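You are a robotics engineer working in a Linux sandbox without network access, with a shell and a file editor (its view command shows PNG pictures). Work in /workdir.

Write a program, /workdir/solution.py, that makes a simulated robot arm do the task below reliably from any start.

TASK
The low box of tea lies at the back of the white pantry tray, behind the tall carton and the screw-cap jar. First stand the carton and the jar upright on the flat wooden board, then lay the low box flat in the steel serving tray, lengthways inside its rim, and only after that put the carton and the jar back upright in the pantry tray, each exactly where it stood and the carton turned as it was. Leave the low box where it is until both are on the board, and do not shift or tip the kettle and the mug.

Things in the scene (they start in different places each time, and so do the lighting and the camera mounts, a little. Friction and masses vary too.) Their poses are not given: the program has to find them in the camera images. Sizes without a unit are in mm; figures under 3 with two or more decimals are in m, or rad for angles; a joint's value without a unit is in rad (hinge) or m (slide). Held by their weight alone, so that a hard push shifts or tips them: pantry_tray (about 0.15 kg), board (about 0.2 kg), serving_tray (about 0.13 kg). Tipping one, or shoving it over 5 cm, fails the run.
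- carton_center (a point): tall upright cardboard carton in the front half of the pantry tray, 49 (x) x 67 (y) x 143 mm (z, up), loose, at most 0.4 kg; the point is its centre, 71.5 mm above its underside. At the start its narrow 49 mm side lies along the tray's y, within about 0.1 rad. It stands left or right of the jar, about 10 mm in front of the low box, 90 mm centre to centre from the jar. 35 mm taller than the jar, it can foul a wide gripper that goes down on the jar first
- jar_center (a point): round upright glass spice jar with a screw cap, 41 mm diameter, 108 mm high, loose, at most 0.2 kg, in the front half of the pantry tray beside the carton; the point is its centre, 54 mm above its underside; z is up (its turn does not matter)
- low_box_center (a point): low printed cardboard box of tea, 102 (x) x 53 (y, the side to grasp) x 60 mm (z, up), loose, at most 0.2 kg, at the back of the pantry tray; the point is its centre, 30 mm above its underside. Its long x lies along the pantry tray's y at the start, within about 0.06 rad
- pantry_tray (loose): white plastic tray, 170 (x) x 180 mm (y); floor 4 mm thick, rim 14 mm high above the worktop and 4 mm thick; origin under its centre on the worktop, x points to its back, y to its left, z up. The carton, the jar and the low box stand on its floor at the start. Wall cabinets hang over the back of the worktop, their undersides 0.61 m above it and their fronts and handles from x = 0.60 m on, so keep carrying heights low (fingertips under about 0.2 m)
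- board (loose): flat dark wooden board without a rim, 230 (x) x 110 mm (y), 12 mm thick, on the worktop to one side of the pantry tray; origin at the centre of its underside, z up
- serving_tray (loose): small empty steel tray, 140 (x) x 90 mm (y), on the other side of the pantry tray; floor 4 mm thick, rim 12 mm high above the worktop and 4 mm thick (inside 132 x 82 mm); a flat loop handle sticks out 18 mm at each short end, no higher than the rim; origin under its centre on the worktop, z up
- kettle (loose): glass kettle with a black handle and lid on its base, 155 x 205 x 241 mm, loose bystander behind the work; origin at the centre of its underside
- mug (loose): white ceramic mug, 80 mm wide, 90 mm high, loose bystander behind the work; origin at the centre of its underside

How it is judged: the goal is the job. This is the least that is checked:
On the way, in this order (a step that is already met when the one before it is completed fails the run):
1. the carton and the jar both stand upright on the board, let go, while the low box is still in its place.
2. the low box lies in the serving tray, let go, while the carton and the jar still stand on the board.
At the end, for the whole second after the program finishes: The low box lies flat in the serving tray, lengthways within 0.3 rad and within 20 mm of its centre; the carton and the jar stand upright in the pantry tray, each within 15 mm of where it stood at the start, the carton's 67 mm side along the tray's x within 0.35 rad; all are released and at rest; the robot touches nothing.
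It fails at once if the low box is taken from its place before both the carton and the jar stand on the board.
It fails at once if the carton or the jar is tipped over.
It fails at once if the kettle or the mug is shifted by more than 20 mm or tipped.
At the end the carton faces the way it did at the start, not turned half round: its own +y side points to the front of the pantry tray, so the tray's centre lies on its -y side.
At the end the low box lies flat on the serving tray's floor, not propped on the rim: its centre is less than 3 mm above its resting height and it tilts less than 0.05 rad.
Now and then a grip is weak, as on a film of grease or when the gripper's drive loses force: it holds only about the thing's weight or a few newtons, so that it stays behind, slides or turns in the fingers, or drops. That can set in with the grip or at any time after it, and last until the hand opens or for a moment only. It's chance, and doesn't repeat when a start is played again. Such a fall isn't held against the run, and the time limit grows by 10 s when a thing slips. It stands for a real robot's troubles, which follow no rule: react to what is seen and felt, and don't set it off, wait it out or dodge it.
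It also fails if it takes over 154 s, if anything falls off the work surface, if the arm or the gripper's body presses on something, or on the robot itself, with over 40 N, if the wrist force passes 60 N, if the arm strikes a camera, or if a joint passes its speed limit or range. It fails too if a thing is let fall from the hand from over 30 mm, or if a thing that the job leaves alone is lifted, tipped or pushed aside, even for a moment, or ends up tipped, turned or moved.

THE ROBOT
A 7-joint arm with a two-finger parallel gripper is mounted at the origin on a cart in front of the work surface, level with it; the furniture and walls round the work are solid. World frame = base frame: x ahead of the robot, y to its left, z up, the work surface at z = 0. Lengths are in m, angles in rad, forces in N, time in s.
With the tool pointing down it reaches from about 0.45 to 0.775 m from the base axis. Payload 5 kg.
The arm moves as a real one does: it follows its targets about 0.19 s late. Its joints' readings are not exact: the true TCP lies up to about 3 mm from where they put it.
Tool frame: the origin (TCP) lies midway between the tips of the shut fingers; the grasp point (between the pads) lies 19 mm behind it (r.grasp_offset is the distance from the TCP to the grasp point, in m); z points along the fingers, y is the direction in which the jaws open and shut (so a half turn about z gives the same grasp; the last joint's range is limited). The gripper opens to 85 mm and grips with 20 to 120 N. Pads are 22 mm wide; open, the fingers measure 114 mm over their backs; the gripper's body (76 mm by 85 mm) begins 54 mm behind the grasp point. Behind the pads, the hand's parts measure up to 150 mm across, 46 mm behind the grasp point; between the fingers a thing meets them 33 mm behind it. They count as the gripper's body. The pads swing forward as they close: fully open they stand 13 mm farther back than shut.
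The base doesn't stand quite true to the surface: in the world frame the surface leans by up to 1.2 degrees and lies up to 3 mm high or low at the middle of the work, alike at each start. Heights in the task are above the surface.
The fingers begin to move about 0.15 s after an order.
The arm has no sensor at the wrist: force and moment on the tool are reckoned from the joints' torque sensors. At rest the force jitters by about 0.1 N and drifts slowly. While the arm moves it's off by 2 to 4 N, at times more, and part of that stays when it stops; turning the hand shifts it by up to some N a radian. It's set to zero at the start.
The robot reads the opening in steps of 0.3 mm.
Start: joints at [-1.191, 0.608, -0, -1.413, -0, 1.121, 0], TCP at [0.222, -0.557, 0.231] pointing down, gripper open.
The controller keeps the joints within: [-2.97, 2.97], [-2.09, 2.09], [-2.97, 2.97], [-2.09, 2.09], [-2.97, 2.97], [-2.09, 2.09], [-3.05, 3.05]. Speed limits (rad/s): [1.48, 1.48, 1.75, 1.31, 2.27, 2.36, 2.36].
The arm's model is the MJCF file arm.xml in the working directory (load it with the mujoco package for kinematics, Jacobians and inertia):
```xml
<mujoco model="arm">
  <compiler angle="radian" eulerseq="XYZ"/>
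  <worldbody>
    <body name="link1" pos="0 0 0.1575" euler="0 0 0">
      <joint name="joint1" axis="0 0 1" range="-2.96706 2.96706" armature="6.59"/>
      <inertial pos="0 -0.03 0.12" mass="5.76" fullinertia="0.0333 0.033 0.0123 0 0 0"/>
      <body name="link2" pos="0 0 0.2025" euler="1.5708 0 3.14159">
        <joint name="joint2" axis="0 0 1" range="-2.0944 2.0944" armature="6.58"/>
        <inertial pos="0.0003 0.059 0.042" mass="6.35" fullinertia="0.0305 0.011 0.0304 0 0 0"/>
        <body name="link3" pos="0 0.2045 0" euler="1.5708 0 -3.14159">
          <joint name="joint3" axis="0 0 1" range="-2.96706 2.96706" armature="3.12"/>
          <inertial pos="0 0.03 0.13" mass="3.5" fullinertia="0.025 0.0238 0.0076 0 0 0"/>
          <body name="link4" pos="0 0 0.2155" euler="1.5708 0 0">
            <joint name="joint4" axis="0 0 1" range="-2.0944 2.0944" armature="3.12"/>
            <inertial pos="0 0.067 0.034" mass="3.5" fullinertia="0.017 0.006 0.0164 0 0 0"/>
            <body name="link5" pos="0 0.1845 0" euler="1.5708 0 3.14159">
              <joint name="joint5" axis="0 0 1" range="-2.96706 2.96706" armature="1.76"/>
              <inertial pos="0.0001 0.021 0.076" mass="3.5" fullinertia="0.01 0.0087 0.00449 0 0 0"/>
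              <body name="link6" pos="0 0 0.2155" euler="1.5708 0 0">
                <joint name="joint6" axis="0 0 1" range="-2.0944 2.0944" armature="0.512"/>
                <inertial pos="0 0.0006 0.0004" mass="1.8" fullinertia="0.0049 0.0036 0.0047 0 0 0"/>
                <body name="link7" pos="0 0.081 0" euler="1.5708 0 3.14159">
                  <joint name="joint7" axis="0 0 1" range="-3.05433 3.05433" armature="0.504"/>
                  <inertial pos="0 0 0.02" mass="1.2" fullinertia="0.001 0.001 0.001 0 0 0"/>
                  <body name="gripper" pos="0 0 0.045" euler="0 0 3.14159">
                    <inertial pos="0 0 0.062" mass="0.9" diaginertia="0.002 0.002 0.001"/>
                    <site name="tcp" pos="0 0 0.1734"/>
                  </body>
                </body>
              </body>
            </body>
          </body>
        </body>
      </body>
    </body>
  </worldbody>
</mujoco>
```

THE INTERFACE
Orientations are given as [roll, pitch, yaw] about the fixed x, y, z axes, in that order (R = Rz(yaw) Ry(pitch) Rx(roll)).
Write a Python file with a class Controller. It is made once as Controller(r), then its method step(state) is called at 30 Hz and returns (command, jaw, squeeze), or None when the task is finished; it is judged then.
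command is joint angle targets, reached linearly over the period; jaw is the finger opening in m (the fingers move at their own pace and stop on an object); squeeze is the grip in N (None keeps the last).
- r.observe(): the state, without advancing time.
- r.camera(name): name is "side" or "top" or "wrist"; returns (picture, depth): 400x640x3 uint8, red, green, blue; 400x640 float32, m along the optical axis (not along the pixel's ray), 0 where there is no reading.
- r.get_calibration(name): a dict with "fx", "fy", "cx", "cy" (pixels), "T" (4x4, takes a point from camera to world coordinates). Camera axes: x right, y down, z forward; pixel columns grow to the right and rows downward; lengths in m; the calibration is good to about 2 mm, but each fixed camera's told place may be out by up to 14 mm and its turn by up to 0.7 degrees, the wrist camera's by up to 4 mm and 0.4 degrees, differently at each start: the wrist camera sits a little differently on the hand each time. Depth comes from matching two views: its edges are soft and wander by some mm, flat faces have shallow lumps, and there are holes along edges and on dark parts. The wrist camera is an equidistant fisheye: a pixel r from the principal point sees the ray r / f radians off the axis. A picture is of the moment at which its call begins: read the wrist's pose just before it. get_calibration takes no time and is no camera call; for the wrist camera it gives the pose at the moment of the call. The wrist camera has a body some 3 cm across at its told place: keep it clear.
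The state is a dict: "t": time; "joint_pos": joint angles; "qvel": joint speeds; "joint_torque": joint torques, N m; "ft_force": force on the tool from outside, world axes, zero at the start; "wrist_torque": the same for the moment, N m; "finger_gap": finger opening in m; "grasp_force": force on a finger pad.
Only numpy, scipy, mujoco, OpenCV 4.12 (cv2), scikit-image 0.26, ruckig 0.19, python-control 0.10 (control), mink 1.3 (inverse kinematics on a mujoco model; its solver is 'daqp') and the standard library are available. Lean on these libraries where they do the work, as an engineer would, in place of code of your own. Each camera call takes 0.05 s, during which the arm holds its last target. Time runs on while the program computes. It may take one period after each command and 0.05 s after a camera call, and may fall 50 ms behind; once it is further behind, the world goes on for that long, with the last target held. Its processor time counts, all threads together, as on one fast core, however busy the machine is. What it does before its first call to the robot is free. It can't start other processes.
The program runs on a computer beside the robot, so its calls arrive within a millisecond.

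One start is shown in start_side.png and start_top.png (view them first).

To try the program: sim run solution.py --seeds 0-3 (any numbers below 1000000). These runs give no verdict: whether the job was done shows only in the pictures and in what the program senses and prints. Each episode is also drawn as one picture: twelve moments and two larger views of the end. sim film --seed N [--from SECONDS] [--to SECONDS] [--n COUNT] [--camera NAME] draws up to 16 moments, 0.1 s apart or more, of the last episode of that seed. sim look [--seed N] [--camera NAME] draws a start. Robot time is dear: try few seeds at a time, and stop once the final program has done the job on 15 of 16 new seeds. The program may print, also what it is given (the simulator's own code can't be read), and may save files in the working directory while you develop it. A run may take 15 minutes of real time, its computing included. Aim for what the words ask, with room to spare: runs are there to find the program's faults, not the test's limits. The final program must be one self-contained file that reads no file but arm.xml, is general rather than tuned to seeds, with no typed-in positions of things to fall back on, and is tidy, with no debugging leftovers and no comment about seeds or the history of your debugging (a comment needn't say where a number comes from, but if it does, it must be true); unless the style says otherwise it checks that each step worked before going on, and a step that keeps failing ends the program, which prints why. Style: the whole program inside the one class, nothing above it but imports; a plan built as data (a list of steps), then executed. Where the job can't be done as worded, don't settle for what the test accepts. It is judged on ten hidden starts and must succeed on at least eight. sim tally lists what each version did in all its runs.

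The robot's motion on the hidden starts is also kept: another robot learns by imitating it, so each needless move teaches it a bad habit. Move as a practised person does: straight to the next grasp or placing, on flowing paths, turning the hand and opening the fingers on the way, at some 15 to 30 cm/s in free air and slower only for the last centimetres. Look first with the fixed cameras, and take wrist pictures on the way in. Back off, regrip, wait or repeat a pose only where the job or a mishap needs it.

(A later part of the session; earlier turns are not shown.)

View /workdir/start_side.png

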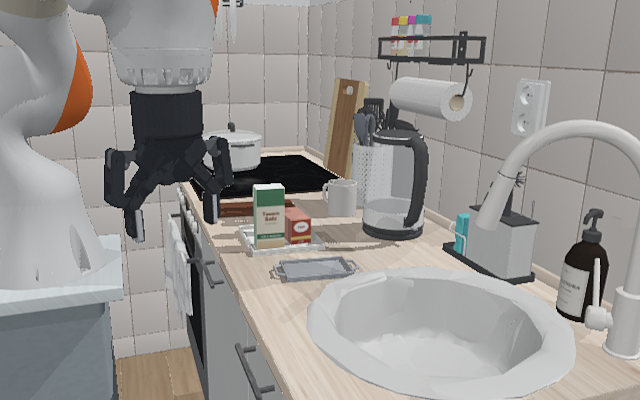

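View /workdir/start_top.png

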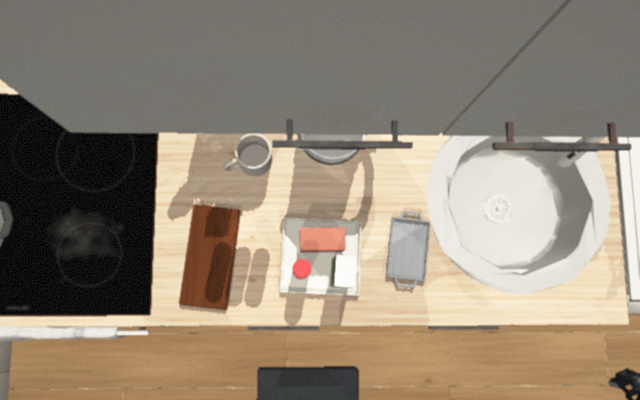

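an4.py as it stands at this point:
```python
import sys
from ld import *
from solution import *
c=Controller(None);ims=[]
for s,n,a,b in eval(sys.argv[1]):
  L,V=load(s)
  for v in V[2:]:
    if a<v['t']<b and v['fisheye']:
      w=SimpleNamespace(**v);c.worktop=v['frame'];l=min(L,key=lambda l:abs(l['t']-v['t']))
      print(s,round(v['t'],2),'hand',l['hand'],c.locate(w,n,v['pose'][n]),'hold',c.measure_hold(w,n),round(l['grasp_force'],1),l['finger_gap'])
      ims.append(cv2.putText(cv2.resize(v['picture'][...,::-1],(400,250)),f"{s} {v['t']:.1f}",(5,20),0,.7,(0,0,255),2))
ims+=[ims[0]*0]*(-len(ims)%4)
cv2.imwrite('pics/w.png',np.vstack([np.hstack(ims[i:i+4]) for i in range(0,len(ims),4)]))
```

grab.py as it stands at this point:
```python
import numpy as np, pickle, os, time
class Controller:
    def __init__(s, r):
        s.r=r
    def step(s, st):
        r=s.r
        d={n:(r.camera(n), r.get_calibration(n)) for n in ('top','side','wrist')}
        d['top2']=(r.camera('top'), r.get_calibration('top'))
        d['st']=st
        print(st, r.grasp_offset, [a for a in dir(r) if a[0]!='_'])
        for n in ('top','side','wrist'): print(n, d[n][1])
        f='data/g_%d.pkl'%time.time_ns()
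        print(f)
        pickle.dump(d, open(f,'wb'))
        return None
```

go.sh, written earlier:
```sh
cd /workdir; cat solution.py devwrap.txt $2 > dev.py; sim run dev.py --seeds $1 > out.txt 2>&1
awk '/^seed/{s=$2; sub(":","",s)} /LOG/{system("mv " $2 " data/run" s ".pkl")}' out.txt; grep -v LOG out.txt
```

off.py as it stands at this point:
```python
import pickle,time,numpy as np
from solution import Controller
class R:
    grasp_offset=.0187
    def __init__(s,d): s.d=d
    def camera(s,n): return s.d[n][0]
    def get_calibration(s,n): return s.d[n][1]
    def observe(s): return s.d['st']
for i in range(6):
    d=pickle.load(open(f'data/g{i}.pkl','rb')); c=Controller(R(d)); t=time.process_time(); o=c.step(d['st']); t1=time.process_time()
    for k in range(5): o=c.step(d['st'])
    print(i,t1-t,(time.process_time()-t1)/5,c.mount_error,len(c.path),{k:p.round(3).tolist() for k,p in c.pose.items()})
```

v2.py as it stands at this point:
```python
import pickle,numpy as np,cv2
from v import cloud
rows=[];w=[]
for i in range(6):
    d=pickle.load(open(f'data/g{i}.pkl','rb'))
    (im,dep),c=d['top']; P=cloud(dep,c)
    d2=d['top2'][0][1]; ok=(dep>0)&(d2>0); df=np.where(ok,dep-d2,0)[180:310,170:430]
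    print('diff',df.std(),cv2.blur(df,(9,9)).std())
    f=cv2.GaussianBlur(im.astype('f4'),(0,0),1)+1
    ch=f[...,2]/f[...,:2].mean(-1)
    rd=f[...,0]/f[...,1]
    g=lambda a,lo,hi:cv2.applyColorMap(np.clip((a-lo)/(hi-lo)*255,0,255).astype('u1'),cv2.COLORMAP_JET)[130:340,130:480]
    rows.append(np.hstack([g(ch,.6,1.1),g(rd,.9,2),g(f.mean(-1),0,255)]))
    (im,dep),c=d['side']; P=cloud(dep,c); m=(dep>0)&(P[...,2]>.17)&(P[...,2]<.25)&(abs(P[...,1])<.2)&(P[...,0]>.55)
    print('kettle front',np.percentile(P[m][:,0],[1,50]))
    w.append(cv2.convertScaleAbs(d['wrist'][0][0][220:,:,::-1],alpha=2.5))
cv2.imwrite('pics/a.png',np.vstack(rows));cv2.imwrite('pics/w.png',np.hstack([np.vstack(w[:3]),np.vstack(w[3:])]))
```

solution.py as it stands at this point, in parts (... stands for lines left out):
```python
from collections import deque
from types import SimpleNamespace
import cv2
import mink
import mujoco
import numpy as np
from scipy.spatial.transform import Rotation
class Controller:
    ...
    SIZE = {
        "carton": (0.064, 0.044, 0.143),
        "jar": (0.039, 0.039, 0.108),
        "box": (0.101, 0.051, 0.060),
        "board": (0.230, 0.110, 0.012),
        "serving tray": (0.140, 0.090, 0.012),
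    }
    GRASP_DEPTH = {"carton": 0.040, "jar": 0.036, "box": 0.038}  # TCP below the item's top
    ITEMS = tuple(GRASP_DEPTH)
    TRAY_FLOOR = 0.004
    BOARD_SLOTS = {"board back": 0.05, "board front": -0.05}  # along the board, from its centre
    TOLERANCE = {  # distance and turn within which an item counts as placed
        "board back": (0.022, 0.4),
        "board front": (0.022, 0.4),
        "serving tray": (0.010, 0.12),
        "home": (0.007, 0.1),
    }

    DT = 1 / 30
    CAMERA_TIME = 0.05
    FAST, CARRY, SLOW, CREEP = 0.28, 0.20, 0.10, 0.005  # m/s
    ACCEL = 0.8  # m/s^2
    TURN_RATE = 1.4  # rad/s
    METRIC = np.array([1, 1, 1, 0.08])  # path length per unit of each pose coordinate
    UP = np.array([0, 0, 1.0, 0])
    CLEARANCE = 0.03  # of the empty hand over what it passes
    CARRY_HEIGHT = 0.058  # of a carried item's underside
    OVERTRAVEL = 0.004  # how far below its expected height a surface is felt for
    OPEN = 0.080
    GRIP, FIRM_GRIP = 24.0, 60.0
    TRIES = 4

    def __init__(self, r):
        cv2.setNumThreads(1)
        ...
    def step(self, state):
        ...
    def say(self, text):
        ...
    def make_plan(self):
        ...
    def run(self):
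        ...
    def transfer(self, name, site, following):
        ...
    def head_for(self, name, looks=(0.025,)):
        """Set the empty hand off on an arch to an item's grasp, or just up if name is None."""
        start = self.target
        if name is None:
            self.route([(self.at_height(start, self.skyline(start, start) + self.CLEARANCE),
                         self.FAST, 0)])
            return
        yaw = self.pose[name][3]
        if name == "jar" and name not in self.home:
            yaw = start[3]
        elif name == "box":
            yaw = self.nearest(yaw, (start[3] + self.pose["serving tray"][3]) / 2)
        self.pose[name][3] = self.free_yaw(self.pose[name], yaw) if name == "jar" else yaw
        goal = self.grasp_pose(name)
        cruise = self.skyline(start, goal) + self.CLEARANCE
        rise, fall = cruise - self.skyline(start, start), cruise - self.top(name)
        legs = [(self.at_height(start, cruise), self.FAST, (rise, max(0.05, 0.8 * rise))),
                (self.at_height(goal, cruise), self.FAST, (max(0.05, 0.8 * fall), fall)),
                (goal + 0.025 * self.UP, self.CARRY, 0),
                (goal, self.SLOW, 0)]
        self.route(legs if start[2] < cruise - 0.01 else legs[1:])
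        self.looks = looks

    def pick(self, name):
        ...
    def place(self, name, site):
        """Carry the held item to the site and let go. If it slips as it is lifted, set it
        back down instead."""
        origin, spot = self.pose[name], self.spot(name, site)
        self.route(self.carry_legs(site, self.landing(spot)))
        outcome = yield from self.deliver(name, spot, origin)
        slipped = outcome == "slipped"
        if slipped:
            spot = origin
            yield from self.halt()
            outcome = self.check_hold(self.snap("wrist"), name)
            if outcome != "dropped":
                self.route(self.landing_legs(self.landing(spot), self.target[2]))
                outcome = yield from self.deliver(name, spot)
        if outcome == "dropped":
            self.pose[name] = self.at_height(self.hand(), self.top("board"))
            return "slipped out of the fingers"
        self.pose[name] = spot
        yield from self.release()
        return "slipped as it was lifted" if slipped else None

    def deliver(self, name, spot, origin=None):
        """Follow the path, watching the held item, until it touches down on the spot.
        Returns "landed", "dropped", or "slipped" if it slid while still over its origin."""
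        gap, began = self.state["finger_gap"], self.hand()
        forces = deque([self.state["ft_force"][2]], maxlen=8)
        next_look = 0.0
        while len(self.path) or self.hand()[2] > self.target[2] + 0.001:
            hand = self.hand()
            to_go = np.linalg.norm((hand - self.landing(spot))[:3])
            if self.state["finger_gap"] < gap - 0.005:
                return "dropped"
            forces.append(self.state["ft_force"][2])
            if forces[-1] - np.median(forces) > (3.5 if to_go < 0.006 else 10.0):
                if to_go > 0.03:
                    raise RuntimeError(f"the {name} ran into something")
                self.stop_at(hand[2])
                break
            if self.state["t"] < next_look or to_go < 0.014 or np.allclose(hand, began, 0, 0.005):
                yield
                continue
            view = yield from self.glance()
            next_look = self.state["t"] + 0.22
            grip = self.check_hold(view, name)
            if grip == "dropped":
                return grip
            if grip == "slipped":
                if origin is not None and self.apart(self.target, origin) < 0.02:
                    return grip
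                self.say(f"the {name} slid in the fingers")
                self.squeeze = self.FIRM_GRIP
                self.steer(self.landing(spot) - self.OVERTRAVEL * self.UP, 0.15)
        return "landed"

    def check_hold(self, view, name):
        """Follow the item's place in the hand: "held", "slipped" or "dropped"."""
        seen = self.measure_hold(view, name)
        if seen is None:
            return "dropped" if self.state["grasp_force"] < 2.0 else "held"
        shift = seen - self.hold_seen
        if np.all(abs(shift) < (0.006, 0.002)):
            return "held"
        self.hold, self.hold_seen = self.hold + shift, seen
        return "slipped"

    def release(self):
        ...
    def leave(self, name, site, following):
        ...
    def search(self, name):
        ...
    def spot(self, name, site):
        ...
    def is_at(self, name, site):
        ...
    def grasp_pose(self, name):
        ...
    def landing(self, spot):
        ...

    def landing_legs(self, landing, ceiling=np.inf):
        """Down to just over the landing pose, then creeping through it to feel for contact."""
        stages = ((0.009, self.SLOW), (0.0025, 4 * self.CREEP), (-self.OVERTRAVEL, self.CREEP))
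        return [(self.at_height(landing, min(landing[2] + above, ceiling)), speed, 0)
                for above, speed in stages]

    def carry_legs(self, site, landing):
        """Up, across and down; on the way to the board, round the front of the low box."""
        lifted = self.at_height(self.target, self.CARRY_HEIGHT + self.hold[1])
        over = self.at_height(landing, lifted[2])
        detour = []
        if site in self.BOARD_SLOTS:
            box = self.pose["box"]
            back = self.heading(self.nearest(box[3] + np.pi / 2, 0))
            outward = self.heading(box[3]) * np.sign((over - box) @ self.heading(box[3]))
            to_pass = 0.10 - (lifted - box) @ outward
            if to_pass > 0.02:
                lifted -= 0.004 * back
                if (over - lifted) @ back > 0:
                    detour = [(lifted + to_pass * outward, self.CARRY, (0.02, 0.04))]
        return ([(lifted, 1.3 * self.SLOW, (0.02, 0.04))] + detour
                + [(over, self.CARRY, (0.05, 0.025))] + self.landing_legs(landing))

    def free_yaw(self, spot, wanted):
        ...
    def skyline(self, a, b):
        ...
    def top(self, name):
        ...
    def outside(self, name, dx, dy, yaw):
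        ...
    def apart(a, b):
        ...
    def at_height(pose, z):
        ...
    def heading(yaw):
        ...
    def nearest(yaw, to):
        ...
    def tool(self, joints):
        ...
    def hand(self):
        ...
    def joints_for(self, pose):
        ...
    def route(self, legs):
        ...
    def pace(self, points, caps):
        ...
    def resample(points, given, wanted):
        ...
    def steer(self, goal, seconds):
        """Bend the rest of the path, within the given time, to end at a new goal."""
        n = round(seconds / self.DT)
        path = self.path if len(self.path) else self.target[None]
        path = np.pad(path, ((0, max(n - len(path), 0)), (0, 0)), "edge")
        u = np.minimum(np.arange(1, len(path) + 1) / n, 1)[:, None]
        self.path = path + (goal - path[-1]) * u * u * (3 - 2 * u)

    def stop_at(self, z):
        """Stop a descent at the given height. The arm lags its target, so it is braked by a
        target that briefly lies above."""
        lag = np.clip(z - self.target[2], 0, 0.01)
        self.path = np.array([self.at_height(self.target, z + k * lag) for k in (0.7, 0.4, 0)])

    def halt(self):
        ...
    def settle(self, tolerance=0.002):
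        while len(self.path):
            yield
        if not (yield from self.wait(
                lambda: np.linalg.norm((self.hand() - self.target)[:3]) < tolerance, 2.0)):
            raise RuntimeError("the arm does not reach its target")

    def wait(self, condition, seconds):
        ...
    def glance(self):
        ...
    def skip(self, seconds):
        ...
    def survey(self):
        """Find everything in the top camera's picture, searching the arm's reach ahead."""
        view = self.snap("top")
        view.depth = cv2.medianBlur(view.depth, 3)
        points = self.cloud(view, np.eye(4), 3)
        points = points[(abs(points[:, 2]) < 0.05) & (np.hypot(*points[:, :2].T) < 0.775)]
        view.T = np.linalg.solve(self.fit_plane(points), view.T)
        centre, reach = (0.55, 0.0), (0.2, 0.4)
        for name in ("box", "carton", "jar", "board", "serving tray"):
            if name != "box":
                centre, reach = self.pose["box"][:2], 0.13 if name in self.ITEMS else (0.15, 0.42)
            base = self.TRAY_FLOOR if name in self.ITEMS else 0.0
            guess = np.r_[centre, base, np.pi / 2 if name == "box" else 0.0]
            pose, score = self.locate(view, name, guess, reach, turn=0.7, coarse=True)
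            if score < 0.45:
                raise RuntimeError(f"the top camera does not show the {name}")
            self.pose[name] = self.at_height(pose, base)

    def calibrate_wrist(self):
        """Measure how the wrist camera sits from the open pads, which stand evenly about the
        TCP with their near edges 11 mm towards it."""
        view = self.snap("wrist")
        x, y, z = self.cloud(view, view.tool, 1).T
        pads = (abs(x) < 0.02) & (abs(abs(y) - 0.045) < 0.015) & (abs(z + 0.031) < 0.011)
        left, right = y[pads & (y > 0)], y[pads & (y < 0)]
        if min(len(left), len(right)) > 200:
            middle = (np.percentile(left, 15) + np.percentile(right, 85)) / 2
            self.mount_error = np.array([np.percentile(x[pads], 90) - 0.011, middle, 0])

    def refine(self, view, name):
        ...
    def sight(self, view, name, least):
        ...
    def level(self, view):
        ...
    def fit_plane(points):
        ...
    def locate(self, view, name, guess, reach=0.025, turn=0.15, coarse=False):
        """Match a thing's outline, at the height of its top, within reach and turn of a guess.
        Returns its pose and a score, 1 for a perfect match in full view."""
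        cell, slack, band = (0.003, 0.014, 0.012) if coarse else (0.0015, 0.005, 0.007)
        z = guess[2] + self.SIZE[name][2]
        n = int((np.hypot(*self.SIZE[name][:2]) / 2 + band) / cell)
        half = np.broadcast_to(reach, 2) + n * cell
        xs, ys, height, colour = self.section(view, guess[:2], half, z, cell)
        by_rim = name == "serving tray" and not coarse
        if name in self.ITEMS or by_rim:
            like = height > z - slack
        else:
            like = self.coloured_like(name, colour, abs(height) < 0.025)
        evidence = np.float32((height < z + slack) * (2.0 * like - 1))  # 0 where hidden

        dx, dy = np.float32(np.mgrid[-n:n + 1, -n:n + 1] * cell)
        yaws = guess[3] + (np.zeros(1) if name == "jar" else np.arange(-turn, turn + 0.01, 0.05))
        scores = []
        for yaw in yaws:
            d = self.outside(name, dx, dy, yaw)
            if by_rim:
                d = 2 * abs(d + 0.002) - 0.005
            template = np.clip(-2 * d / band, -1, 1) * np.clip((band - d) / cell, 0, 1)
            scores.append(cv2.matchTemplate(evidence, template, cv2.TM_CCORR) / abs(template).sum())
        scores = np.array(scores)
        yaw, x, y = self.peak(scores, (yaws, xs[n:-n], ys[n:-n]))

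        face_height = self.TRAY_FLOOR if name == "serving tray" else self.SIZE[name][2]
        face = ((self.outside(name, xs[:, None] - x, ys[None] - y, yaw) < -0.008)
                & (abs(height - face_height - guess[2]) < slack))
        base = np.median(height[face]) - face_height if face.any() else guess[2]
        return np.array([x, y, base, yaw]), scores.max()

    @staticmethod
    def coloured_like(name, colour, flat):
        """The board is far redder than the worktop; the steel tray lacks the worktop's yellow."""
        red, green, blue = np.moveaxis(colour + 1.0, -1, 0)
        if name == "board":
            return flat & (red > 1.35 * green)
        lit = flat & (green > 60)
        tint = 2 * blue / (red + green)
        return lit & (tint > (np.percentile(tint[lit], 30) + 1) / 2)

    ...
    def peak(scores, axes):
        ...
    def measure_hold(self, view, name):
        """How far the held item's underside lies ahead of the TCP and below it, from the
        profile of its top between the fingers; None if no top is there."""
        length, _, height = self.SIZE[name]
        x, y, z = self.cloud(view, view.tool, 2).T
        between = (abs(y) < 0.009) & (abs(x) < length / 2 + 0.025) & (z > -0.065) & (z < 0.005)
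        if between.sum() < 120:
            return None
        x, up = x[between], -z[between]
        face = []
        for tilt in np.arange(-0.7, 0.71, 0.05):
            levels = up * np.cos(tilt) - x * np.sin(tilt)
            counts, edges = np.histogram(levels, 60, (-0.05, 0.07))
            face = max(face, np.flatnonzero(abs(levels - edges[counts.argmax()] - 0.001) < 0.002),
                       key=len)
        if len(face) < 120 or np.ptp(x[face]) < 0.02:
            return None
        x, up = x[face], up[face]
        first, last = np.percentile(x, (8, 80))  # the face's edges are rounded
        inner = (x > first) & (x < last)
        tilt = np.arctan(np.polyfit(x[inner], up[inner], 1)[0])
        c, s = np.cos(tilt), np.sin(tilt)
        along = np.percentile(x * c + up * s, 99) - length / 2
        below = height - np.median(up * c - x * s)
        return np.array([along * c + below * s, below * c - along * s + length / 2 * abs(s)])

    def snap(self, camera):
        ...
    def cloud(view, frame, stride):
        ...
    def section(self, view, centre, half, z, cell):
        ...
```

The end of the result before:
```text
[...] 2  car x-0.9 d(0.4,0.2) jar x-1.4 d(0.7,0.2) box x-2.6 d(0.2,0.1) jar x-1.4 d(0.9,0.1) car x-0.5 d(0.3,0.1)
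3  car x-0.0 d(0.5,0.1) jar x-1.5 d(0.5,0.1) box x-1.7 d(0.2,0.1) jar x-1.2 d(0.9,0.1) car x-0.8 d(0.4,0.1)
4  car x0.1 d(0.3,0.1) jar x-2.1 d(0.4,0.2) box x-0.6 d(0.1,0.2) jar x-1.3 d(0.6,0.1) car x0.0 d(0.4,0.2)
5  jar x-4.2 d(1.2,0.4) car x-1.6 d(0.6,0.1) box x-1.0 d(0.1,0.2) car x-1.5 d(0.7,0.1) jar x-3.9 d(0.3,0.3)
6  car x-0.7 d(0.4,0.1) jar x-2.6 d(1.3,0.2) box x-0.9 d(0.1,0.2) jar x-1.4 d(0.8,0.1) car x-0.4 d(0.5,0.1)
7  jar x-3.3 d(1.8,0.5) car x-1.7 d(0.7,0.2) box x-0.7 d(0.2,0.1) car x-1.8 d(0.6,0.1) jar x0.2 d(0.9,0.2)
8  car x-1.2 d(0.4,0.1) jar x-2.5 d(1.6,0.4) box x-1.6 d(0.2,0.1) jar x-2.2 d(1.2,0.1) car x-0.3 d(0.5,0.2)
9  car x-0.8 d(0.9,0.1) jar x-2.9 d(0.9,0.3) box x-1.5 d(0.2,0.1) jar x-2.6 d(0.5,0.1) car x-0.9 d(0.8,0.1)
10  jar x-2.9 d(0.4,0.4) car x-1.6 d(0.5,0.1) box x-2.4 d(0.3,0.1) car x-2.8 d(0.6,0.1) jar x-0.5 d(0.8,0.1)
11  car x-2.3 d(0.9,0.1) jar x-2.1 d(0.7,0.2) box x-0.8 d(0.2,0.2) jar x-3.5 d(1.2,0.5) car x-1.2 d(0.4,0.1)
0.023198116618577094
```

```bash
cd /workdir; cat > fault.txt <<'E'

_Logged = Controller
class Controller(_Logged):
    """Test harness: mimics slips by overriding the jaw; one fault per plan step."""
    _k=-1; _f0=None; _t0=None
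    def transfer(s,name,site,f):
        s._k+=1; s._f0=FAULTS[s._k]; s._t0=None; s._n=name
        yield from super().transfer(name,site,f)
    def step(s,st):
        f=s._f0
        if f:
            w={'carton':.0442,'jar':.0404,'box':.0514}[s._n]
            if s.jaw==0 and s._t0 is None and st['finger_gap']<w+.003: s._t0=st['t']; s._z=s.hand()[2]; s._c=0; print('FAULT',f,s._n,round(s._t0,2))
            if s._t0 and s.jaw>0: s._f0=f=None
            if f and s._t0 and st['finger_gap']>w-.002: st=dict(st,grasp_force=24.)
        out=super().step(st)
        if f and out and s.jaw==0:
            if f[0]=='stay':
                if not s._t0 or s.hand()[2]<s._z+.035: out=(out[0],w+.001,out[2])
            elif s._t0 and st['t']>s._t0+f[1] and s._c<f[2]:
                s._c+=1; out=(out[0],w+.001,out[2])
        return out
E
mk(){ (cat fault.txt; echo "FAULTS=$1") > f.txt; }
mk "[('stay',),('slide',.8,1),('drop',.9,8),('stay',),('slide',1.3,2)]"; bash go.sh 12 f.txt
mk "[('drop',.35,8),('drop',.7,8),('drop',1.5,8),('drop',.5,8),('drop',1.4,8)]"; bash go.sh 13-14 f.txt
```

```text
seed 12: ran (49.6 s, 0.08 s of it while the program computed)
  peaks (forces smoothed over 0.04 s; joint_speed as a share of its limit): {'wrist_N': 16.71, 'joint_speed': 0.79}
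  printed:
    FAULT ('stay',) carton 3.92
      6.4 s  the carton slipped as it was lifted
     12.2 s  carton to board back: 0.2 mm off
    FAULT ('slide', 0.8, 1) jar 14.42
     15.7 s  the jar slid in the fingers
     18.4 s  jar to board front: 1.0 mm off
    FAULT ('drop', 0.9, 8) box 20.83
     22.4 s  the box slipped out of the fingers
     30.1 s  box to serving tray: 2.0 mm off
    FAULT ('stay',) jar 33.1
     35.4 s  the jar slipped as it was lifted
     42.0 s  jar to home: 0.5 mm off
    FAULT ('slide', 1.3, 2) carton 44.22
     45.7 s  the carton slid in the fingers
     46.0 s  the carton slid in the fingers
     47.8 s  carton to home: 2.5 mm off
     48.1 s  done
seed 12 drawn, picture: /workdir/pics/film_22_12.png
1 run
seed 13: ran (18.47 s, 0.13 s of it while the program computed)
  peaks (forces smoothed over 0.04 s; joint_speed as a share of its limit): {'wrist_N': 8.22, 'joint_speed': 0.44}
  printed:
    FAULT ('drop', 0.35, 8) carton 3.87
      4.5 s  the carton slid in the fingers
      4.8 s  the carton slipped out of the fingers
     11.3 s  carton to board back: 1.7 mm off
    FAULT ('drop', 0.7, 8) jar 13.5
     14.8 s  the jar slipped out of the fingers
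     17.0 s  giving up: the jar is not to be seen standing upright
seed 14: stopped at 52.12 s: the force at the wrist passed 60 N (52.12 s, 0.07 s of it while the program computed)
  peaks (forces smoothed over 0.04 s; joint_speed as a share of its limit): {'wrist_N': 60.76, 'joint_speed': 0.7}
  printed:
    FAULT ('drop', 0.35, 8) jar 4.11
      4.8 s  the jar slid in the fingers
      5.1 s  the jar slipped out of the fingers
     11.7 s  jar to board back: 1.7 mm off
    FAULT ('drop', 0.7, 8) carton 14.03
     15.0 s  the carton slid in the fingers
     15.3 s  the carton slipped out of the fingers
     22.2 s  carton to board front: 1.4 mm off
    FAULT ('drop', 1.5, 8) box 24.36
     26.2 s  the box slid in the fingers
     26.4 s  the box slipped out of the fingers
     32.5 s  box to serving tray: 1.0 mm off
    FAULT ('drop', 0.5, 8) carton 35.34
     36.4 s  the carton slipped out of the fingers
     43.3 s  carton to home: 1.6 mm off
    FAULT ('drop', 1.4, 8) jar 45.61
     47.4 s  the jar slid in the fingers
     47.6 s  the jar slipped out of the fingers
     51.6 s  the jar slid in the fingers
     51.8 s  the jar slid in the fingers
     52.1 s  giving up: the jar ran into something
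seed 13 drawn, picture: /workdir/pics/film_24_13.png
seed 14 drawn, picture: /workdir/pics/film_24_14.png
2 run
```

```bash
cd /workdir; sim film --seed 13 --from 14.2 --to 15.7 --n 12 --camera wrist; sim film --seed 14 --from 47.2 --to 52.1 --n 16 --camera wrist; python an4.py "[(14,'jar',47,53),(12,'jar',15,16.5),(12,'carton',45,47)]"; ls -t pics | head -4
```

```text
picture: /workdir/pics/part_0_13.png
picture: /workdir/pics/part_1_14.png
14 47.12 hand [ 0.5067  0.1075  0.1301 -1.2254] (array([ 0.5663,  0.2236,  0.0119, -1.1915]), np.float32(0.028948698)) hold [-0.0028  0.0722] 24.0 0.040365
14 47.41 hand [ 0.4881  0.0595  0.122  -1.2374] (array([ 0.5475,  0.2236,  0.0119, -1.1915]), np.float32(0.0013622082)) hold [0.0082 0.1104] 24.0 0.0414
14 48.86 hand [ 0.4826  0.0483  0.1752 -1.2411] (array([ 0.507 ,  0.0239,  0.009 , -1.2404]), np.float32(0.012765377)) hold None 0.0 0.08004
14 50.44 hand [ 0.5049  0.0066  0.0771 -1.5404] (array([ 0.5029,  0.0043,  0.0054, -1.5404]), np.float32(0.37194872)) hold [-0.0539  0.0662] 22.8 0.043469999999999995
14 50.83 hand [ 0.5045  0.0066  0.0854 -1.5404] (array([ 0.5016,  0.011 ,  0.0095, -1.5404]), np.float32(0.14651968)) hold [0.0249 0.0469] 23.6 0.043469999999999995
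14 51.14 hand [ 0.5046  0.0064  0.1068 -1.5385] (array([ 0.5077,  0.0305,  0.0048, -1.5404]), np.float32(0.15832233)) hold [0.0338 0.0703] 23.6 0.043469999999999995
14 51.56 hand [ 0.5044  0.0148  0.1024 -1.5388] (array([ 0.5286,  0.0228,  0.009 , -1.5404]), np.float32(0.16010319)) hold [-0.0336  0.0743] 23.6 0.043469999999999995
14 51.84 hand [ 0.5053  0.0005  0.09   -1.5392] (array([ 0.5088,  0.0084,  0.0048, -1.5404]), np.float32(0.12268363)) hold [0.0205 0.0503] 58.4 0.041745
12 15.08 hand [0.4837 0.0791 0.1143 0.0452] (array([0.4868, 0.0787, 0.0037, 0.0449]), np.float32(0.23687464)) hold [-0.0021  0.0722] 24.0 0.040365
12 15.37 hand [0.4819 0.0504 0.1285 0.0451] (array([0.4624, 0.0819, 0.0037, 0.0449]), np.float32(0.114425965)) hold [-0.0022  0.0723] 24.0 0.040365
12 15.65 hand [0.4804 0.002  0.13   0.045 ] (array([0.4624, 0.059 , 0.0037, 0.0449]), np.float32(-0.15474385)) hold [-0.0019  0.0748] 24.0 0.040365
12 15.93 hand [ 0.479  -0.054   0.1315  0.045 ] (array([0.4763, 0.0923, 0.0037, 0.0449]), np.float32(-0.19366553)) hold [-0.0021  0.0749] 24.0 0.039674999999999995
12 16.22 hand [ 0.4774 -0.1106  0.1327  0.0449] (array([0.5104, 0.107 , 0.0037, 0.0449]), np.float32(0.052362517)) hold [-0.0014  0.0749] 24.0 0.039674999999999995
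12 45.17 hand [ 0.5587 -0.172   0.1601  0.0343] (array([ 0.5623, -0.1879,  0.0116,  0.1843]), np.float32(0.0393188)) hold [-0.0007  0.103 ] 24.0 0.04416
12 45.45 hand [ 0.5405 -0.1229  0.1609  0.0347] (array([ 0.5883, -0.2359,  0.0126, -0.0184]), np.float32(-0.36326593)) hold [-0.0012  0.1031] 24.0 0.04416
12 45.73 hand [ 0.5206 -0.0701  0.1609  0.035 ] (array([ 0.5845, -0.2099,  0.0126, -0.0721]), np.float32(-0.35350105)) hold [-0.0012  0.1103] 24.0 0.045195
12 46.02 hand [ 0.5024 -0.0224  0.1562  0.0357] (array([ 0.5976, -0.2359,  0.0126,  0.04  ]), np.float32(0.072018735)) hold [-0.0009  0.1275] 24.0 0.042435
w.png
part_1_14.png
part_0_13.png
film_24_14.png
```

View /workdir/pics/part_0_13.png

View /workdir/pics/part_1_14.png

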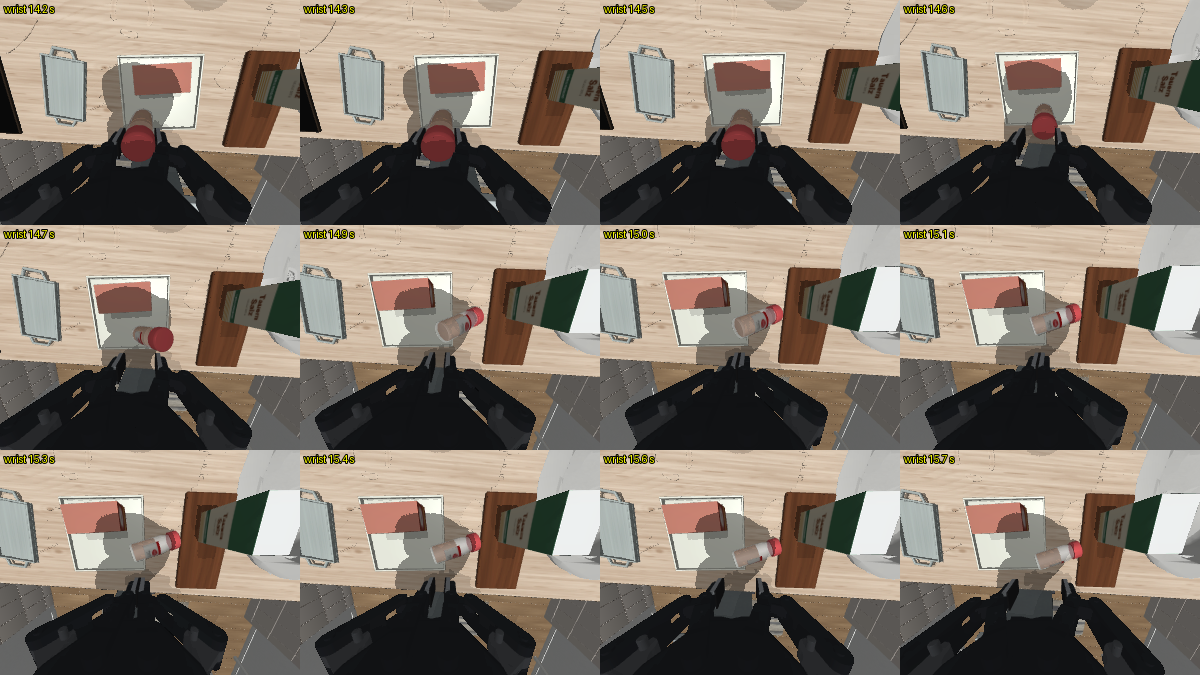

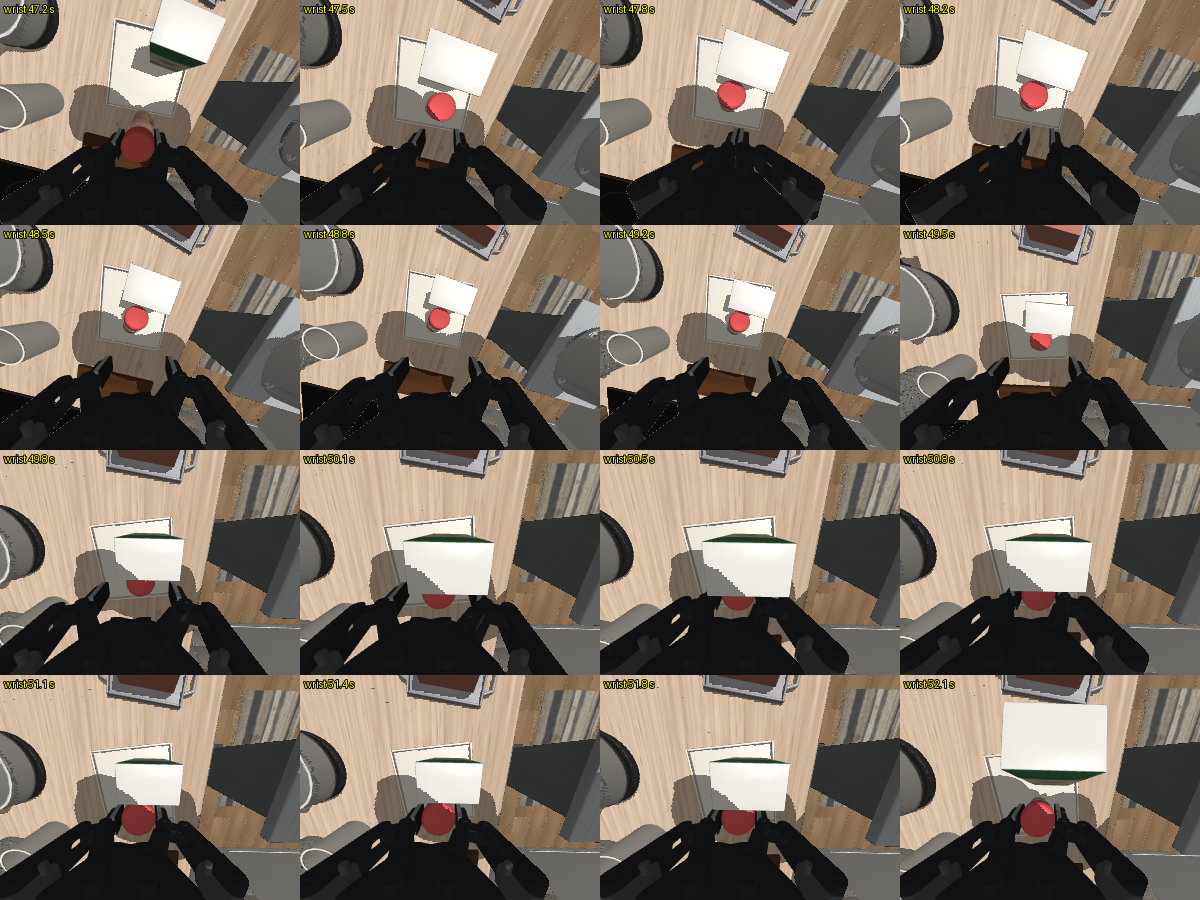

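```bash
cd /workdir; python - <<'E'
s=open('solution.py').read()
def rep(a,b):
    global s
    assert s.count(a)==1,a
    s=s.replace(a,b)
rep("    FAST, CARRY, SLOW, CREEP = 0.28, 0.20, 0.10, 0.005  # m/s\n","    FAST, APPROACH, SLOW, CREEP = 0.28, 0.20, 0.10, 0.005  # m/s\n    CARRY = {\"carton\": 0.18, \"jar\": 0.15, \"box\": 0.22}  # m/s; slower for what topples easily\n")
rep("(goal + 0.025 * self.UP, self.CARRY, 0)","(goal + 0.025 * self.UP, self.APPROACH, 0)")
rep("outward, self.CARRY, (0.02","outward, self.CARRY[name], (0.02")
rep("(over, self.CARRY, (0.05","(over, self.CARRY[name], (0.05")
rep("def carry_legs(self, site","def carry_legs(self, name, site");rep("self.carry_legs(site","self.carry_legs(name, site")
rep("np.arange(-0.7, 0.71, 0.05)","np.arange(-0.5, 0.51, 0.05)")
rep('''x[inner], up[inner], 1)[0])
''','''x[inner], up[inner], 1)[0])
        if abs(tilt) > 0.55:
            return None
''')
rep('''        self.hold, self.hold_seen = self.hold + shift, seen
''','''        # Better to feel for the surface a little early than to meet it at speed.
        seen[1] = max(seen[1], self.hold_seen[1] - 0.003)
        self.hold, self.hold_seen = self.hold + seen - self.hold_seen, seen
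''')
rep('''            if outcome != "dropped":
''','''            if outcome != "dropped" and self.target[2] > self.landing(spot)[2] + 0.003:
''')
rep("while len(self.path) or self.hand()[2] > self.target[2] + 0.001:","while len(self.path):")
rep("OVERTRAVEL = 0.004","OVERTRAVEL = 0.005")
rep('''                if to_go > 0.03:
                    raise RuntimeError(f"the {name} ran into something")
                self.stop_at(hand[2])
''','''                self.stop_at(hand)
                if to_go > 0.03:
                    yield from self.settle()
                    raise RuntimeError(f"the {name} ran into something")
''')
a=s.index("    def stop_at");b=s.index("    def halt")
s=s[:a]+'''    def stop_at(self, pose):
        """Stop the hand where it is. It lags its target, so it is braked by a target that
        briefly lies behind it."""
        lag = np.clip(pose - self.target, -0.005, 0.005)
        self.path = pose + np.outer((0.7, 0.4, 0), lag)

'''+s[b:]
open('solution.py','w').write(s)
E
cat solution.py - > surv.py <<'E'

_B=Controller
class Controller(_B):
    def locate(s,v,n,*a,**k):
        p,sc=super().locate(v,n,*a,**k); s.o+=f' {n[:3]} {p[0]:.3f} {p[1]:+.3f} {p[3]:+.2f} s{sc:.2f} |'; return p,sc
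    def step(s,st):
        s.state=st; s.o=''
        try: s.survey(); s.calibrate_wrist()
        except RuntimeError as e: print(e)
        print('R',s.o,(s.mount_error*1e3).round(1))
E
time sim run surv.py --seeds 100-123 | grep -E "^ +(R|the)"
```

```text
    R  box 0.551 +0.001 +1.51 s0.89 | car 0.470 -0.025 -0.24 s0.81 | jar 0.485 +0.058 +0.00 s0.85 | boa 0.522 +0.230 +0.10 s0.97 | ser 0.508 -0.232 -0.05 s0.95 | [-2.1 -0.3  0. ]
    R  box 0.548 +0.028 +1.68 s0.87 | car 0.474 -0.012 -0.06 s0.88 | jar 0.478 +0.074 +0.00 s0.93 | boa 0.491 -0.208 +0.06 s0.98 | ser 0.508 +0.253 +0.15 s0.97 | [-0.9  0.3  0. ]
    R  box 0.562 +0.005 +1.71 s0.87 | car 0.483 +0.052 -0.05 s0.79 | jar 0.490 -0.039 +0.00 s0.86 | boa 0.529 -0.199 +0.10 s0.97 | ser 0.504 +0.250 +0.01 s0.97 | [ 1.9 -0.6  0. ]
    R  box 0.525 +0.025 +1.72 s0.87 | car 0.459 -0.030 +0.04 s0.91 | jar 0.453 +0.058 +0.00 s0.92 | boa 0.525 +0.268 +0.04 s0.97 | ser 0.520 -0.186 +0.08 s0.96 | [-1.3  1.8  0. ]
    R  box 0.539 +0.041 +1.55 s0.86 | car 0.477 +0.093 -0.26 s0.82 | jar 0.464 +0.009 +0.00 s0.91 | boa 0.487 +0.258 -0.02 s0.97 | ser 0.499 -0.201 +0.02 s0.97 | [-1.5 -1.1  0. ]
    R  box 0.533 +0.092 +1.69 s0.90 | car 0.459 +0.134 -0.05 s0.83 | jar 0.466 +0.042 +0.00 s0.90 | boa 0.545 -0.190 +0.09 s0.96 | ser 0.535 +0.270 -0.02 s0.97 | [1.6 3.5 0. ]
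    R  box 0.560 -0.033 +1.60 s0.90 | car 0.484 -0.077 -0.05 s0.87 | jar 0.492 +0.011 +0.00 s0.91 | boa 0.527 +0.236 -0.08 s0.98 | ser 0.483 -0.221 -0.13 s0.96 | [0.6 0.5 0. ]
    R  box 0.545 +0.008 +1.70 s0.83 | car 0.466 +0.050 -0.03 s0.77 | jar 0.470 -0.042 +0.00 s0.87 | boa 0.472 -0.219 +0.12 s0.94 | ser 0.508 +0.230 -0.08 s0.94 | [0.3 1.1 0. ]
    R  box 0.557 +0.018 +1.52 s0.92 | car 0.487 +0.074 -0.24 s0.78 | jar 0.482 -0.017 +0.00 s0.80 | boa 0.495 -0.216 +0.09 s0.96 | ser 0.495 +0.232 +0.01 s0.96 | [-2.4 -0.4  0. ]
    R  box 0.530 +0.034 +1.61 s0.90 | car 0.460 +0.083 -0.12 s0.81 | jar 0.458 -0.010 +0.00 s0.89 | boa 0.506 +0.225 +0.01 s0.98 | ser 0.497 -0.226 +0.00 s0.97 | [1.5 3.5 0. ]
    R  box 0.539 +0.019 +1.52 s0.89 | car 0.468 -0.026 -0.07 s0.82 | jar 0.466 +0.065 +0.00 s0.83 | boa 0.471 +0.253 +0.05 s0.98 | ser 0.444 -0.212 -0.07 s0.97 | [-1.7  0.1  0. ]
    R  box 0.516 -0.020 +1.69 s0.90 | car 0.441 +0.019 +0.06 s0.72 | jar 0.445 -0.069 +0.00 s0.83 | boa 0.522 +0.229 +0.10 s0.98 | ser 0.478 -0.224 +0.05 s0.97 | [-0.8  0.8  0. ]
    R  box 0.513 +0.063 +1.37 s0.90 | car 0.451 +0.125 -0.32 s0.83 | jar 0.438 +0.035 +0.00 s0.91 | boa 0.492 +0.265 -0.05 s0.98 | ser 0.490 -0.192 +0.10 s0.98 | [1.  2.2 0. ]
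    R  box 0.556 +0.022 +1.76 s0.91 | car 0.487 -0.032 +0.06 s0.88 | jar 0.480 +0.055 +0.00 s0.86 | boa 0.543 +0.264 -0.09 s0.97 | ser 0.497 -0.206 +0.07 s0.96 | [3.8 0.2 0. ]
    R  box 0.507 -0.041 +1.57 s0.92 | car 0.431 -0.071 -0.22 s0.85 | jar 0.446 +0.017 +0.00 s0.79 | boa 0.503 +0.243 -0.12 s0.96 | ser 0.508 -0.228 -0.03 s0.84 | [-1.   0.1  0. ]
    R  box 0.537 -0.005 +1.57 s0.93 | car 0.471 +0.053 -0.15 s0.85 | jar 0.464 -0.035 +0.00 s0.85 | boa 0.449 +0.251 -0.07 s0.57 | ser 0.497 -0.216 +0.05 s0.94 | [1.7 0.  0. ]
    R  box 0.526 +0.079 +1.65 s0.93 | car 0.452 +0.117 -0.05 s0.84 | jar 0.461 +0.035 +0.00 s0.86 | boa 0.500 +0.260 +0.03 s0.96 | ser 0.492 -0.198 -0.16 s0.87 | [ 3.7 -2.1  0. ]
    R  box 0.554 +0.055 +1.77 s0.89 | car 0.480 +0.085 +0.07 s0.82 | jar 0.491 +0.001 +0.00 s0.88 | boa 0.489 +0.266 +0.07 s0.97 | ser 0.481 -0.199 -0.15 s0.96 | [1.9 0.  0. ]
    R  box 0.556 +0.063 +1.40 s0.89 | car 0.487 +0.113 -0.25 s0.85 | jar 0.477 +0.027 +0.00 s0.85 | boa 0.488 -0.203 +0.10 s0.98 | ser 0.505 +0.244 +0.09 s0.97 | [ 1.  -1.3  0. ]
    R  box 0.560 +0.057 +1.50 s0.94 | car 0.482 +0.020 -0.30 s0.81 | jar 0.496 +0.107 +0.00 s0.83 | boa 0.518 +0.256 -0.12 s0.96 | ser 0.504 -0.190 +0.11 s0.97 | [-3.4  0.8  0. ]
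    R  box 0.556 -0.038 +1.69 s0.93 | car 0.482 +0.004 -0.06 s0.78 | jar 0.484 -0.086 +0.00 s0.77 | boa 0.510 +0.234 -0.03 s0.96 | ser 0.538 -0.223 -0.01 s0.83 | [ 0.7 -1.9  0. ]
    R  box 0.495 +0.039 +1.70 s0.87 | car 0.420 +0.077 +0.20 s0.80 | jar 0.434 -0.007 +0.00 s0.83 | boa 0.486 -0.216 +0.07 s0.96 | ser 0.490 +0.235 +0.07 s0.97 | [2.8 2.4 0. ]
    R  box 0.511 +0.006 +1.53 s0.82 | car 0.444 +0.052 -0.07 s0.80 | jar 0.435 -0.036 +0.00 s0.89 | boa 0.498 +0.241 +0.06 s0.96 | ser 0.521 -0.217 -0.01 s0.94 | [-0.6  0.8  0. ]
    R  box 0.564 +0.057 +1.75 s0.92 | car 0.499 +0.009 -0.03 s0.86 | jar 0.485 +0.092 +0.00 s0.88 | boa 0.531 +0.259 -0.09 s0.98 | ser 0.517 -0.200 -0.07 s0.95 | [-0.1 -0.4  0. ]

real	1m40.010s
user	0m0.033s
sys	0m0.010s
```

```bash
cd /workdir; sim run grab.py --seeds 115,120,114 | awk '/^seed/{s=$2; sub(":","",s)} /data\/g_/{system("mv " $1 " data/g" s ".pkl")}'; python - <<'E'
import pickle,numpy as np,cv2
rows=[]
for i in(115,120,114):
    im=pickle.load(open(f'data/g{i}.pkl','rb'))['top'][0][0];f=im+1.
    g=lambda a,lo,hi:cv2.applyColorMap(np.clip((a-lo)/(hi-lo)*255,0,255).astype('u1'),cv2.COLORMAP_JET)[130:340,130:480]
    rows.append(np.hstack([im[130:340,130:480,::-1],g(f[...,0]/f[...,1],.9,2),g(f[...,2]/f[...,:2].mean(-1),.6,1.1),g(f[...,1]/np.median(f[180:320,160:440,1]),0,1.2)]))
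cv2.imwrite('pics/a.png',np.vstack(rows))
E
```

View /workdir/pics/a.png

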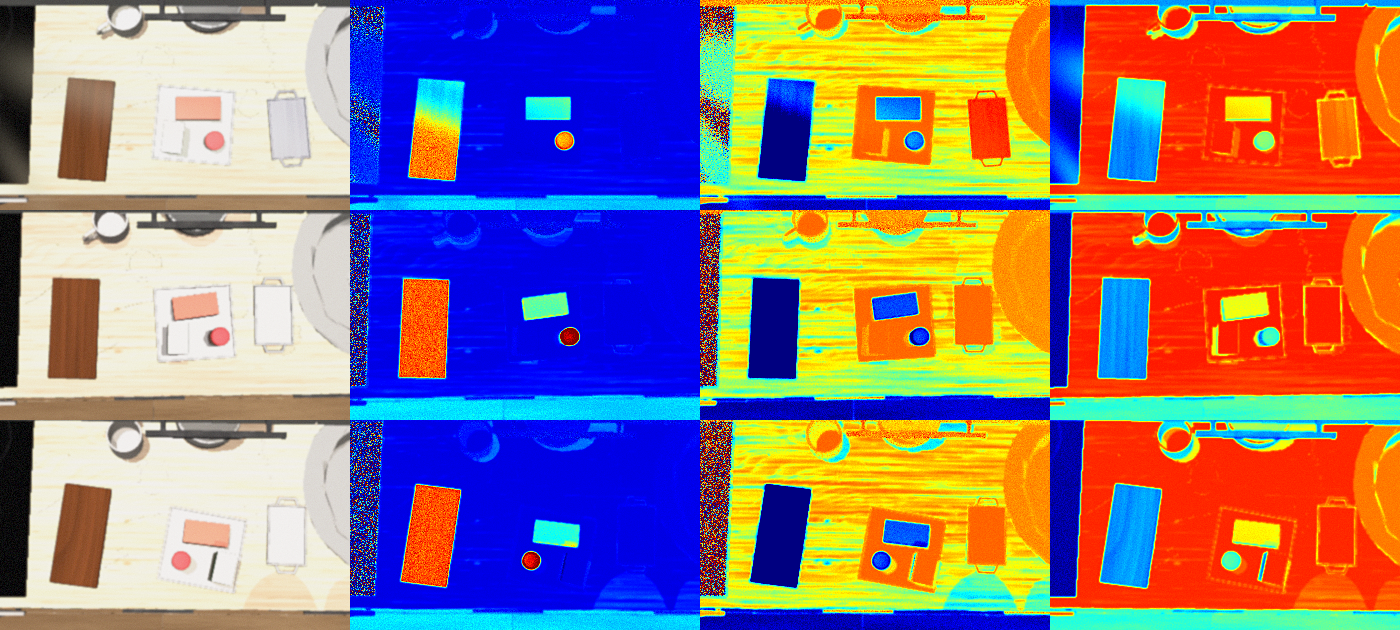

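```bash
cd /workdir; python - <<'E'
s=open('solution.py').read()
a=s.index("        centre, reach = (0.55, 0.0)");b=s.index("    def calibrate_wrist")
s=s[:a]+'''
        def find(name, centre, reach, yaw=0.0):
            base = self.TRAY_FLOOR if name in self.ITEMS else 0.0
            pose, score = self.locate(view, name, np.r_[centre, base, yaw], reach, 0.7, coarse=True)
            if score < 0.45:
                raise RuntimeError(f"the top camera does not show the {name}")
            self.pose[name] = self.at_height(pose, base)
            return pose[:2]

        box = find("box", (np.mean(self.REACH), 0), (np.ptp(self.REACH) / 2, 0.4), np.pi / 2)
        find("carton", box, 0.13)
        find("jar", box, 0.13)
        board = find("board", box, (0.15, 0.42))
        find("serving tray", box - (0, 0.28 * np.sign(board[1] - box[1])), 0.16)

'''+s[b:]
s=s.replace(".T) < 0.775)",".T) < self.REACH[1])").replace("    DT = 1 / 30\n","    REACH = (0.42, 0.775)  # of the arm from its base axis, with the tool down\n    DT = 1 / 30\n")
s=s.replace("self.coloured_like(name, colour, abs(height) < 0.025)","self.looks_like(name, colour, height)")
a=s.index("    def coloured_like");b=s.index("        lit = flat")
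s=s[:a]+'''    def looks_like(name, colour, height):
        """The board is raised, dark and warm; the steel tray lacks the worktop's yellow."""
        red, green, blue = np.moveaxis(colour + 1.0, -1, 0)
        flat = abs(height) < 0.025
        if name == "board":
            return (height > 0.003) & (green < 0.8 * np.percentile(green[flat], 60)) & (red > blue + 12)
'''.replace('''            return (height > 0.003) & (green < 0.8 * np.percentile(green[flat], 60)) & (red > blue + 12)''','''            dark = green < 0.8 * np.percentile(green[flat], 60)
            return (height > 0.003) & dark & (red > blue + 12)''')+s[b:]
open('solution.py','w').write(s)
E
cat > off2.py <<'E'
exec(open('off.py').read().split('for i in')[0])
class C(Controller):
    def locate(s,v,n,*a,**k):
        p,sc=super().locate(v,n,*a,**k); print(f' {n[:3]} {p[0]:.3f} {p[1]:+.3f} {p[3]:+.2f} s{sc:.2f} |',end=''); return p,sc
for i in [0,1,2,3,4,5,114,115,120]:
    d=pickle.load(open(f'data/g{i}.pkl','rb')); c=C(R(d)); c.step(d['st']); print(i)
E
python off2.py; mk(){ (cat fault.txt; echo "FAULTS=$1") > f.txt; }
mk "[('stay',),('drop',.7,8),('stay',),('drop',1.1,8),('drop',1.7,8)]"; bash go.sh 13-14 f.txt; bash go.sh 115,121
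```

```text
 box 0.546 -0.008 +1.42 s0.90 | car 0.487 +0.050 -0.21 s0.82 | jar 0.469 -0.037 +0.00 s0.76 | boa 0.507 -0.202 +0.05 s0.98 | ser 0.529 +0.256 -0.16 s0.96 |0
 box 0.508 +0.055 +1.82 s0.91 | car 0.430 +0.090 +0.13 s0.84 | jar 0.443 +0.005 +0.00 s0.89 | boa 0.480 +0.267 -0.02 s0.96 | ser 0.497 -0.196 +0.13 s0.97 |1
 box 0.567 +0.044 +1.67 s0.84 | car 0.496 -0.006 -0.07 s0.85 | jar 0.492 +0.086 +0.00 s0.92 | boa 0.519 -0.201 +0.08 s0.98 | ser 0.522 +0.258 +0.05 s0.97 |2
 box 0.563 -0.026 +1.54 s0.83 | car 0.487 -0.063 +0.06 s0.85 | jar 0.491 +0.022 +0.00 s0.92 | boa 0.512 -0.218 +0.08 s0.99 | ser 0.517 +0.241 -0.01 s0.97 |3
 box 0.502 +0.015 +1.69 s0.95 | car 0.421 +0.057 -0.05 s0.84 | jar 0.436 -0.034 +0.00 s0.89 | boa 0.487 +0.248 +0.03 s0.90 | ser 0.466 -0.205 +0.04 s0.93 |4
 box 0.553 +0.054 +1.60 s0.92 | car 0.474 +0.008 -0.21 s0.88 | jar 0.484 +0.100 +0.00 s0.87 | boa 0.489 +0.248 -0.12 s0.97 | ser 0.461 -0.203 -0.09 s0.96 |5
 box 0.506 -0.041 +1.57 s0.92 | car 0.431 -0.071 -0.23 s0.85 | jar 0.447 +0.017 +0.00 s0.79 | boa 0.506 +0.243 -0.11 s0.93 | ser 0.508 -0.228 -0.04 s0.86 |114
 box 0.537 -0.005 +1.59 s0.92 | car 0.471 +0.053 -0.15 s0.85 | jar 0.464 -0.035 +0.00 s0.84 | boa 0.496 +0.247 -0.09 s0.98 | ser 0.496 -0.216 +0.05 s0.97 |115
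 box 0.556 -0.038 +1.69 s0.92 | car 0.481 +0.004 -0.07 s0.78 | jar 0.484 -0.086 +0.00 s0.77 | boa 0.510 +0.234 -0.05 s0.93 | ser 0.538 -0.222 +0.01 s0.89 |120
seed 13: ran (17.8 s)
  peaks (forces smoothed over 0.04 s; joint_speed as a share of its limit): {'wrist_N': 10.19, 'joint_speed': 0.44}
  printed:
    FAULT ('stay',) carton 3.73
      4.7 s  the carton slipped as it was lifted
     10.7 s  carton to board back: 0.4 mm off
    FAULT ('drop', 0.7, 8) jar 12.9
     14.2 s  the jar slipped out of the fingers
     16.3 s  giving up: the jar is not to be seen standing upright
seed 14: ran (38.91 s, 0.12 s of it while the program computed)
  peaks (forces smoothed over 0.04 s; joint_speed as a share of its limit): {'wrist_N': 14.73, 'joint_speed': 0.69}
  printed:
    FAULT ('stay',) jar 4.16
      5.1 s  the jar slipped as it was lifted
     11.5 s  jar to board back: 0.6 mm off
    FAULT ('drop', 0.7, 8) carton 13.81
     14.8 s  the carton slid in the fingers
     15.1 s  the carton slipped out of the fingers
     22.0 s  carton to board front: 2.1 mm off
    FAULT ('stay',) box 24.23
     25.2 s  the box slipped as it was lifted
     30.9 s  box to serving tray: 0.5 mm off
    FAULT ('drop', 1.1, 8) carton 33.76
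     35.4 s  the carton slipped out of the fingers
     37.4 s  giving up: the carton is not to be seen standing upright
seed 13 drawn, picture: /workdir/pics/film_53_13.png
seed 14 drawn, picture: /workdir/pics/film_53_14.png
2 run
seed 115: ran (35.77 s, 0.05 s of it while the program computed)
  peaks (forces smoothed over 0.04 s; joint_speed as a share of its limit): {'wrist_N': 14.96, 'joint_speed': 0.8}
  printed:
      7.8 s  carton to board back: 0.2 mm off
     14.4 s  jar to board front: 0.7 mm off
     20.6 s  box to serving tray: 0.6 mm off
     28.0 s  jar to home: 0.4 mm off
     34.0 s  carton to home: 0.7 mm off
     34.3 s  done
seed 121: ran (36.68 s, 0.05 s of it while the program computed)
  peaks (forces smoothed over 0.04 s; joint_speed as a share of its limit): {'wrist_N': 18.91, 'joint_speed': 0.8}
  printed:
      8.0 s  jar to board back: 0.4 mm off
     14.8 s  carton to board front: 1.7 mm off
     21.0 s  box to serving tray: 0.4 mm off
     28.3 s  carton to home: 1.0 mm off
     34.8 s  jar to home: 0.8 mm off
     35.2 s  done
seed 115 drawn, picture: /workdir/pics/film_55_115.png
seed 121 drawn, picture: /workdir/pics/film_55_121.png
2 run
```

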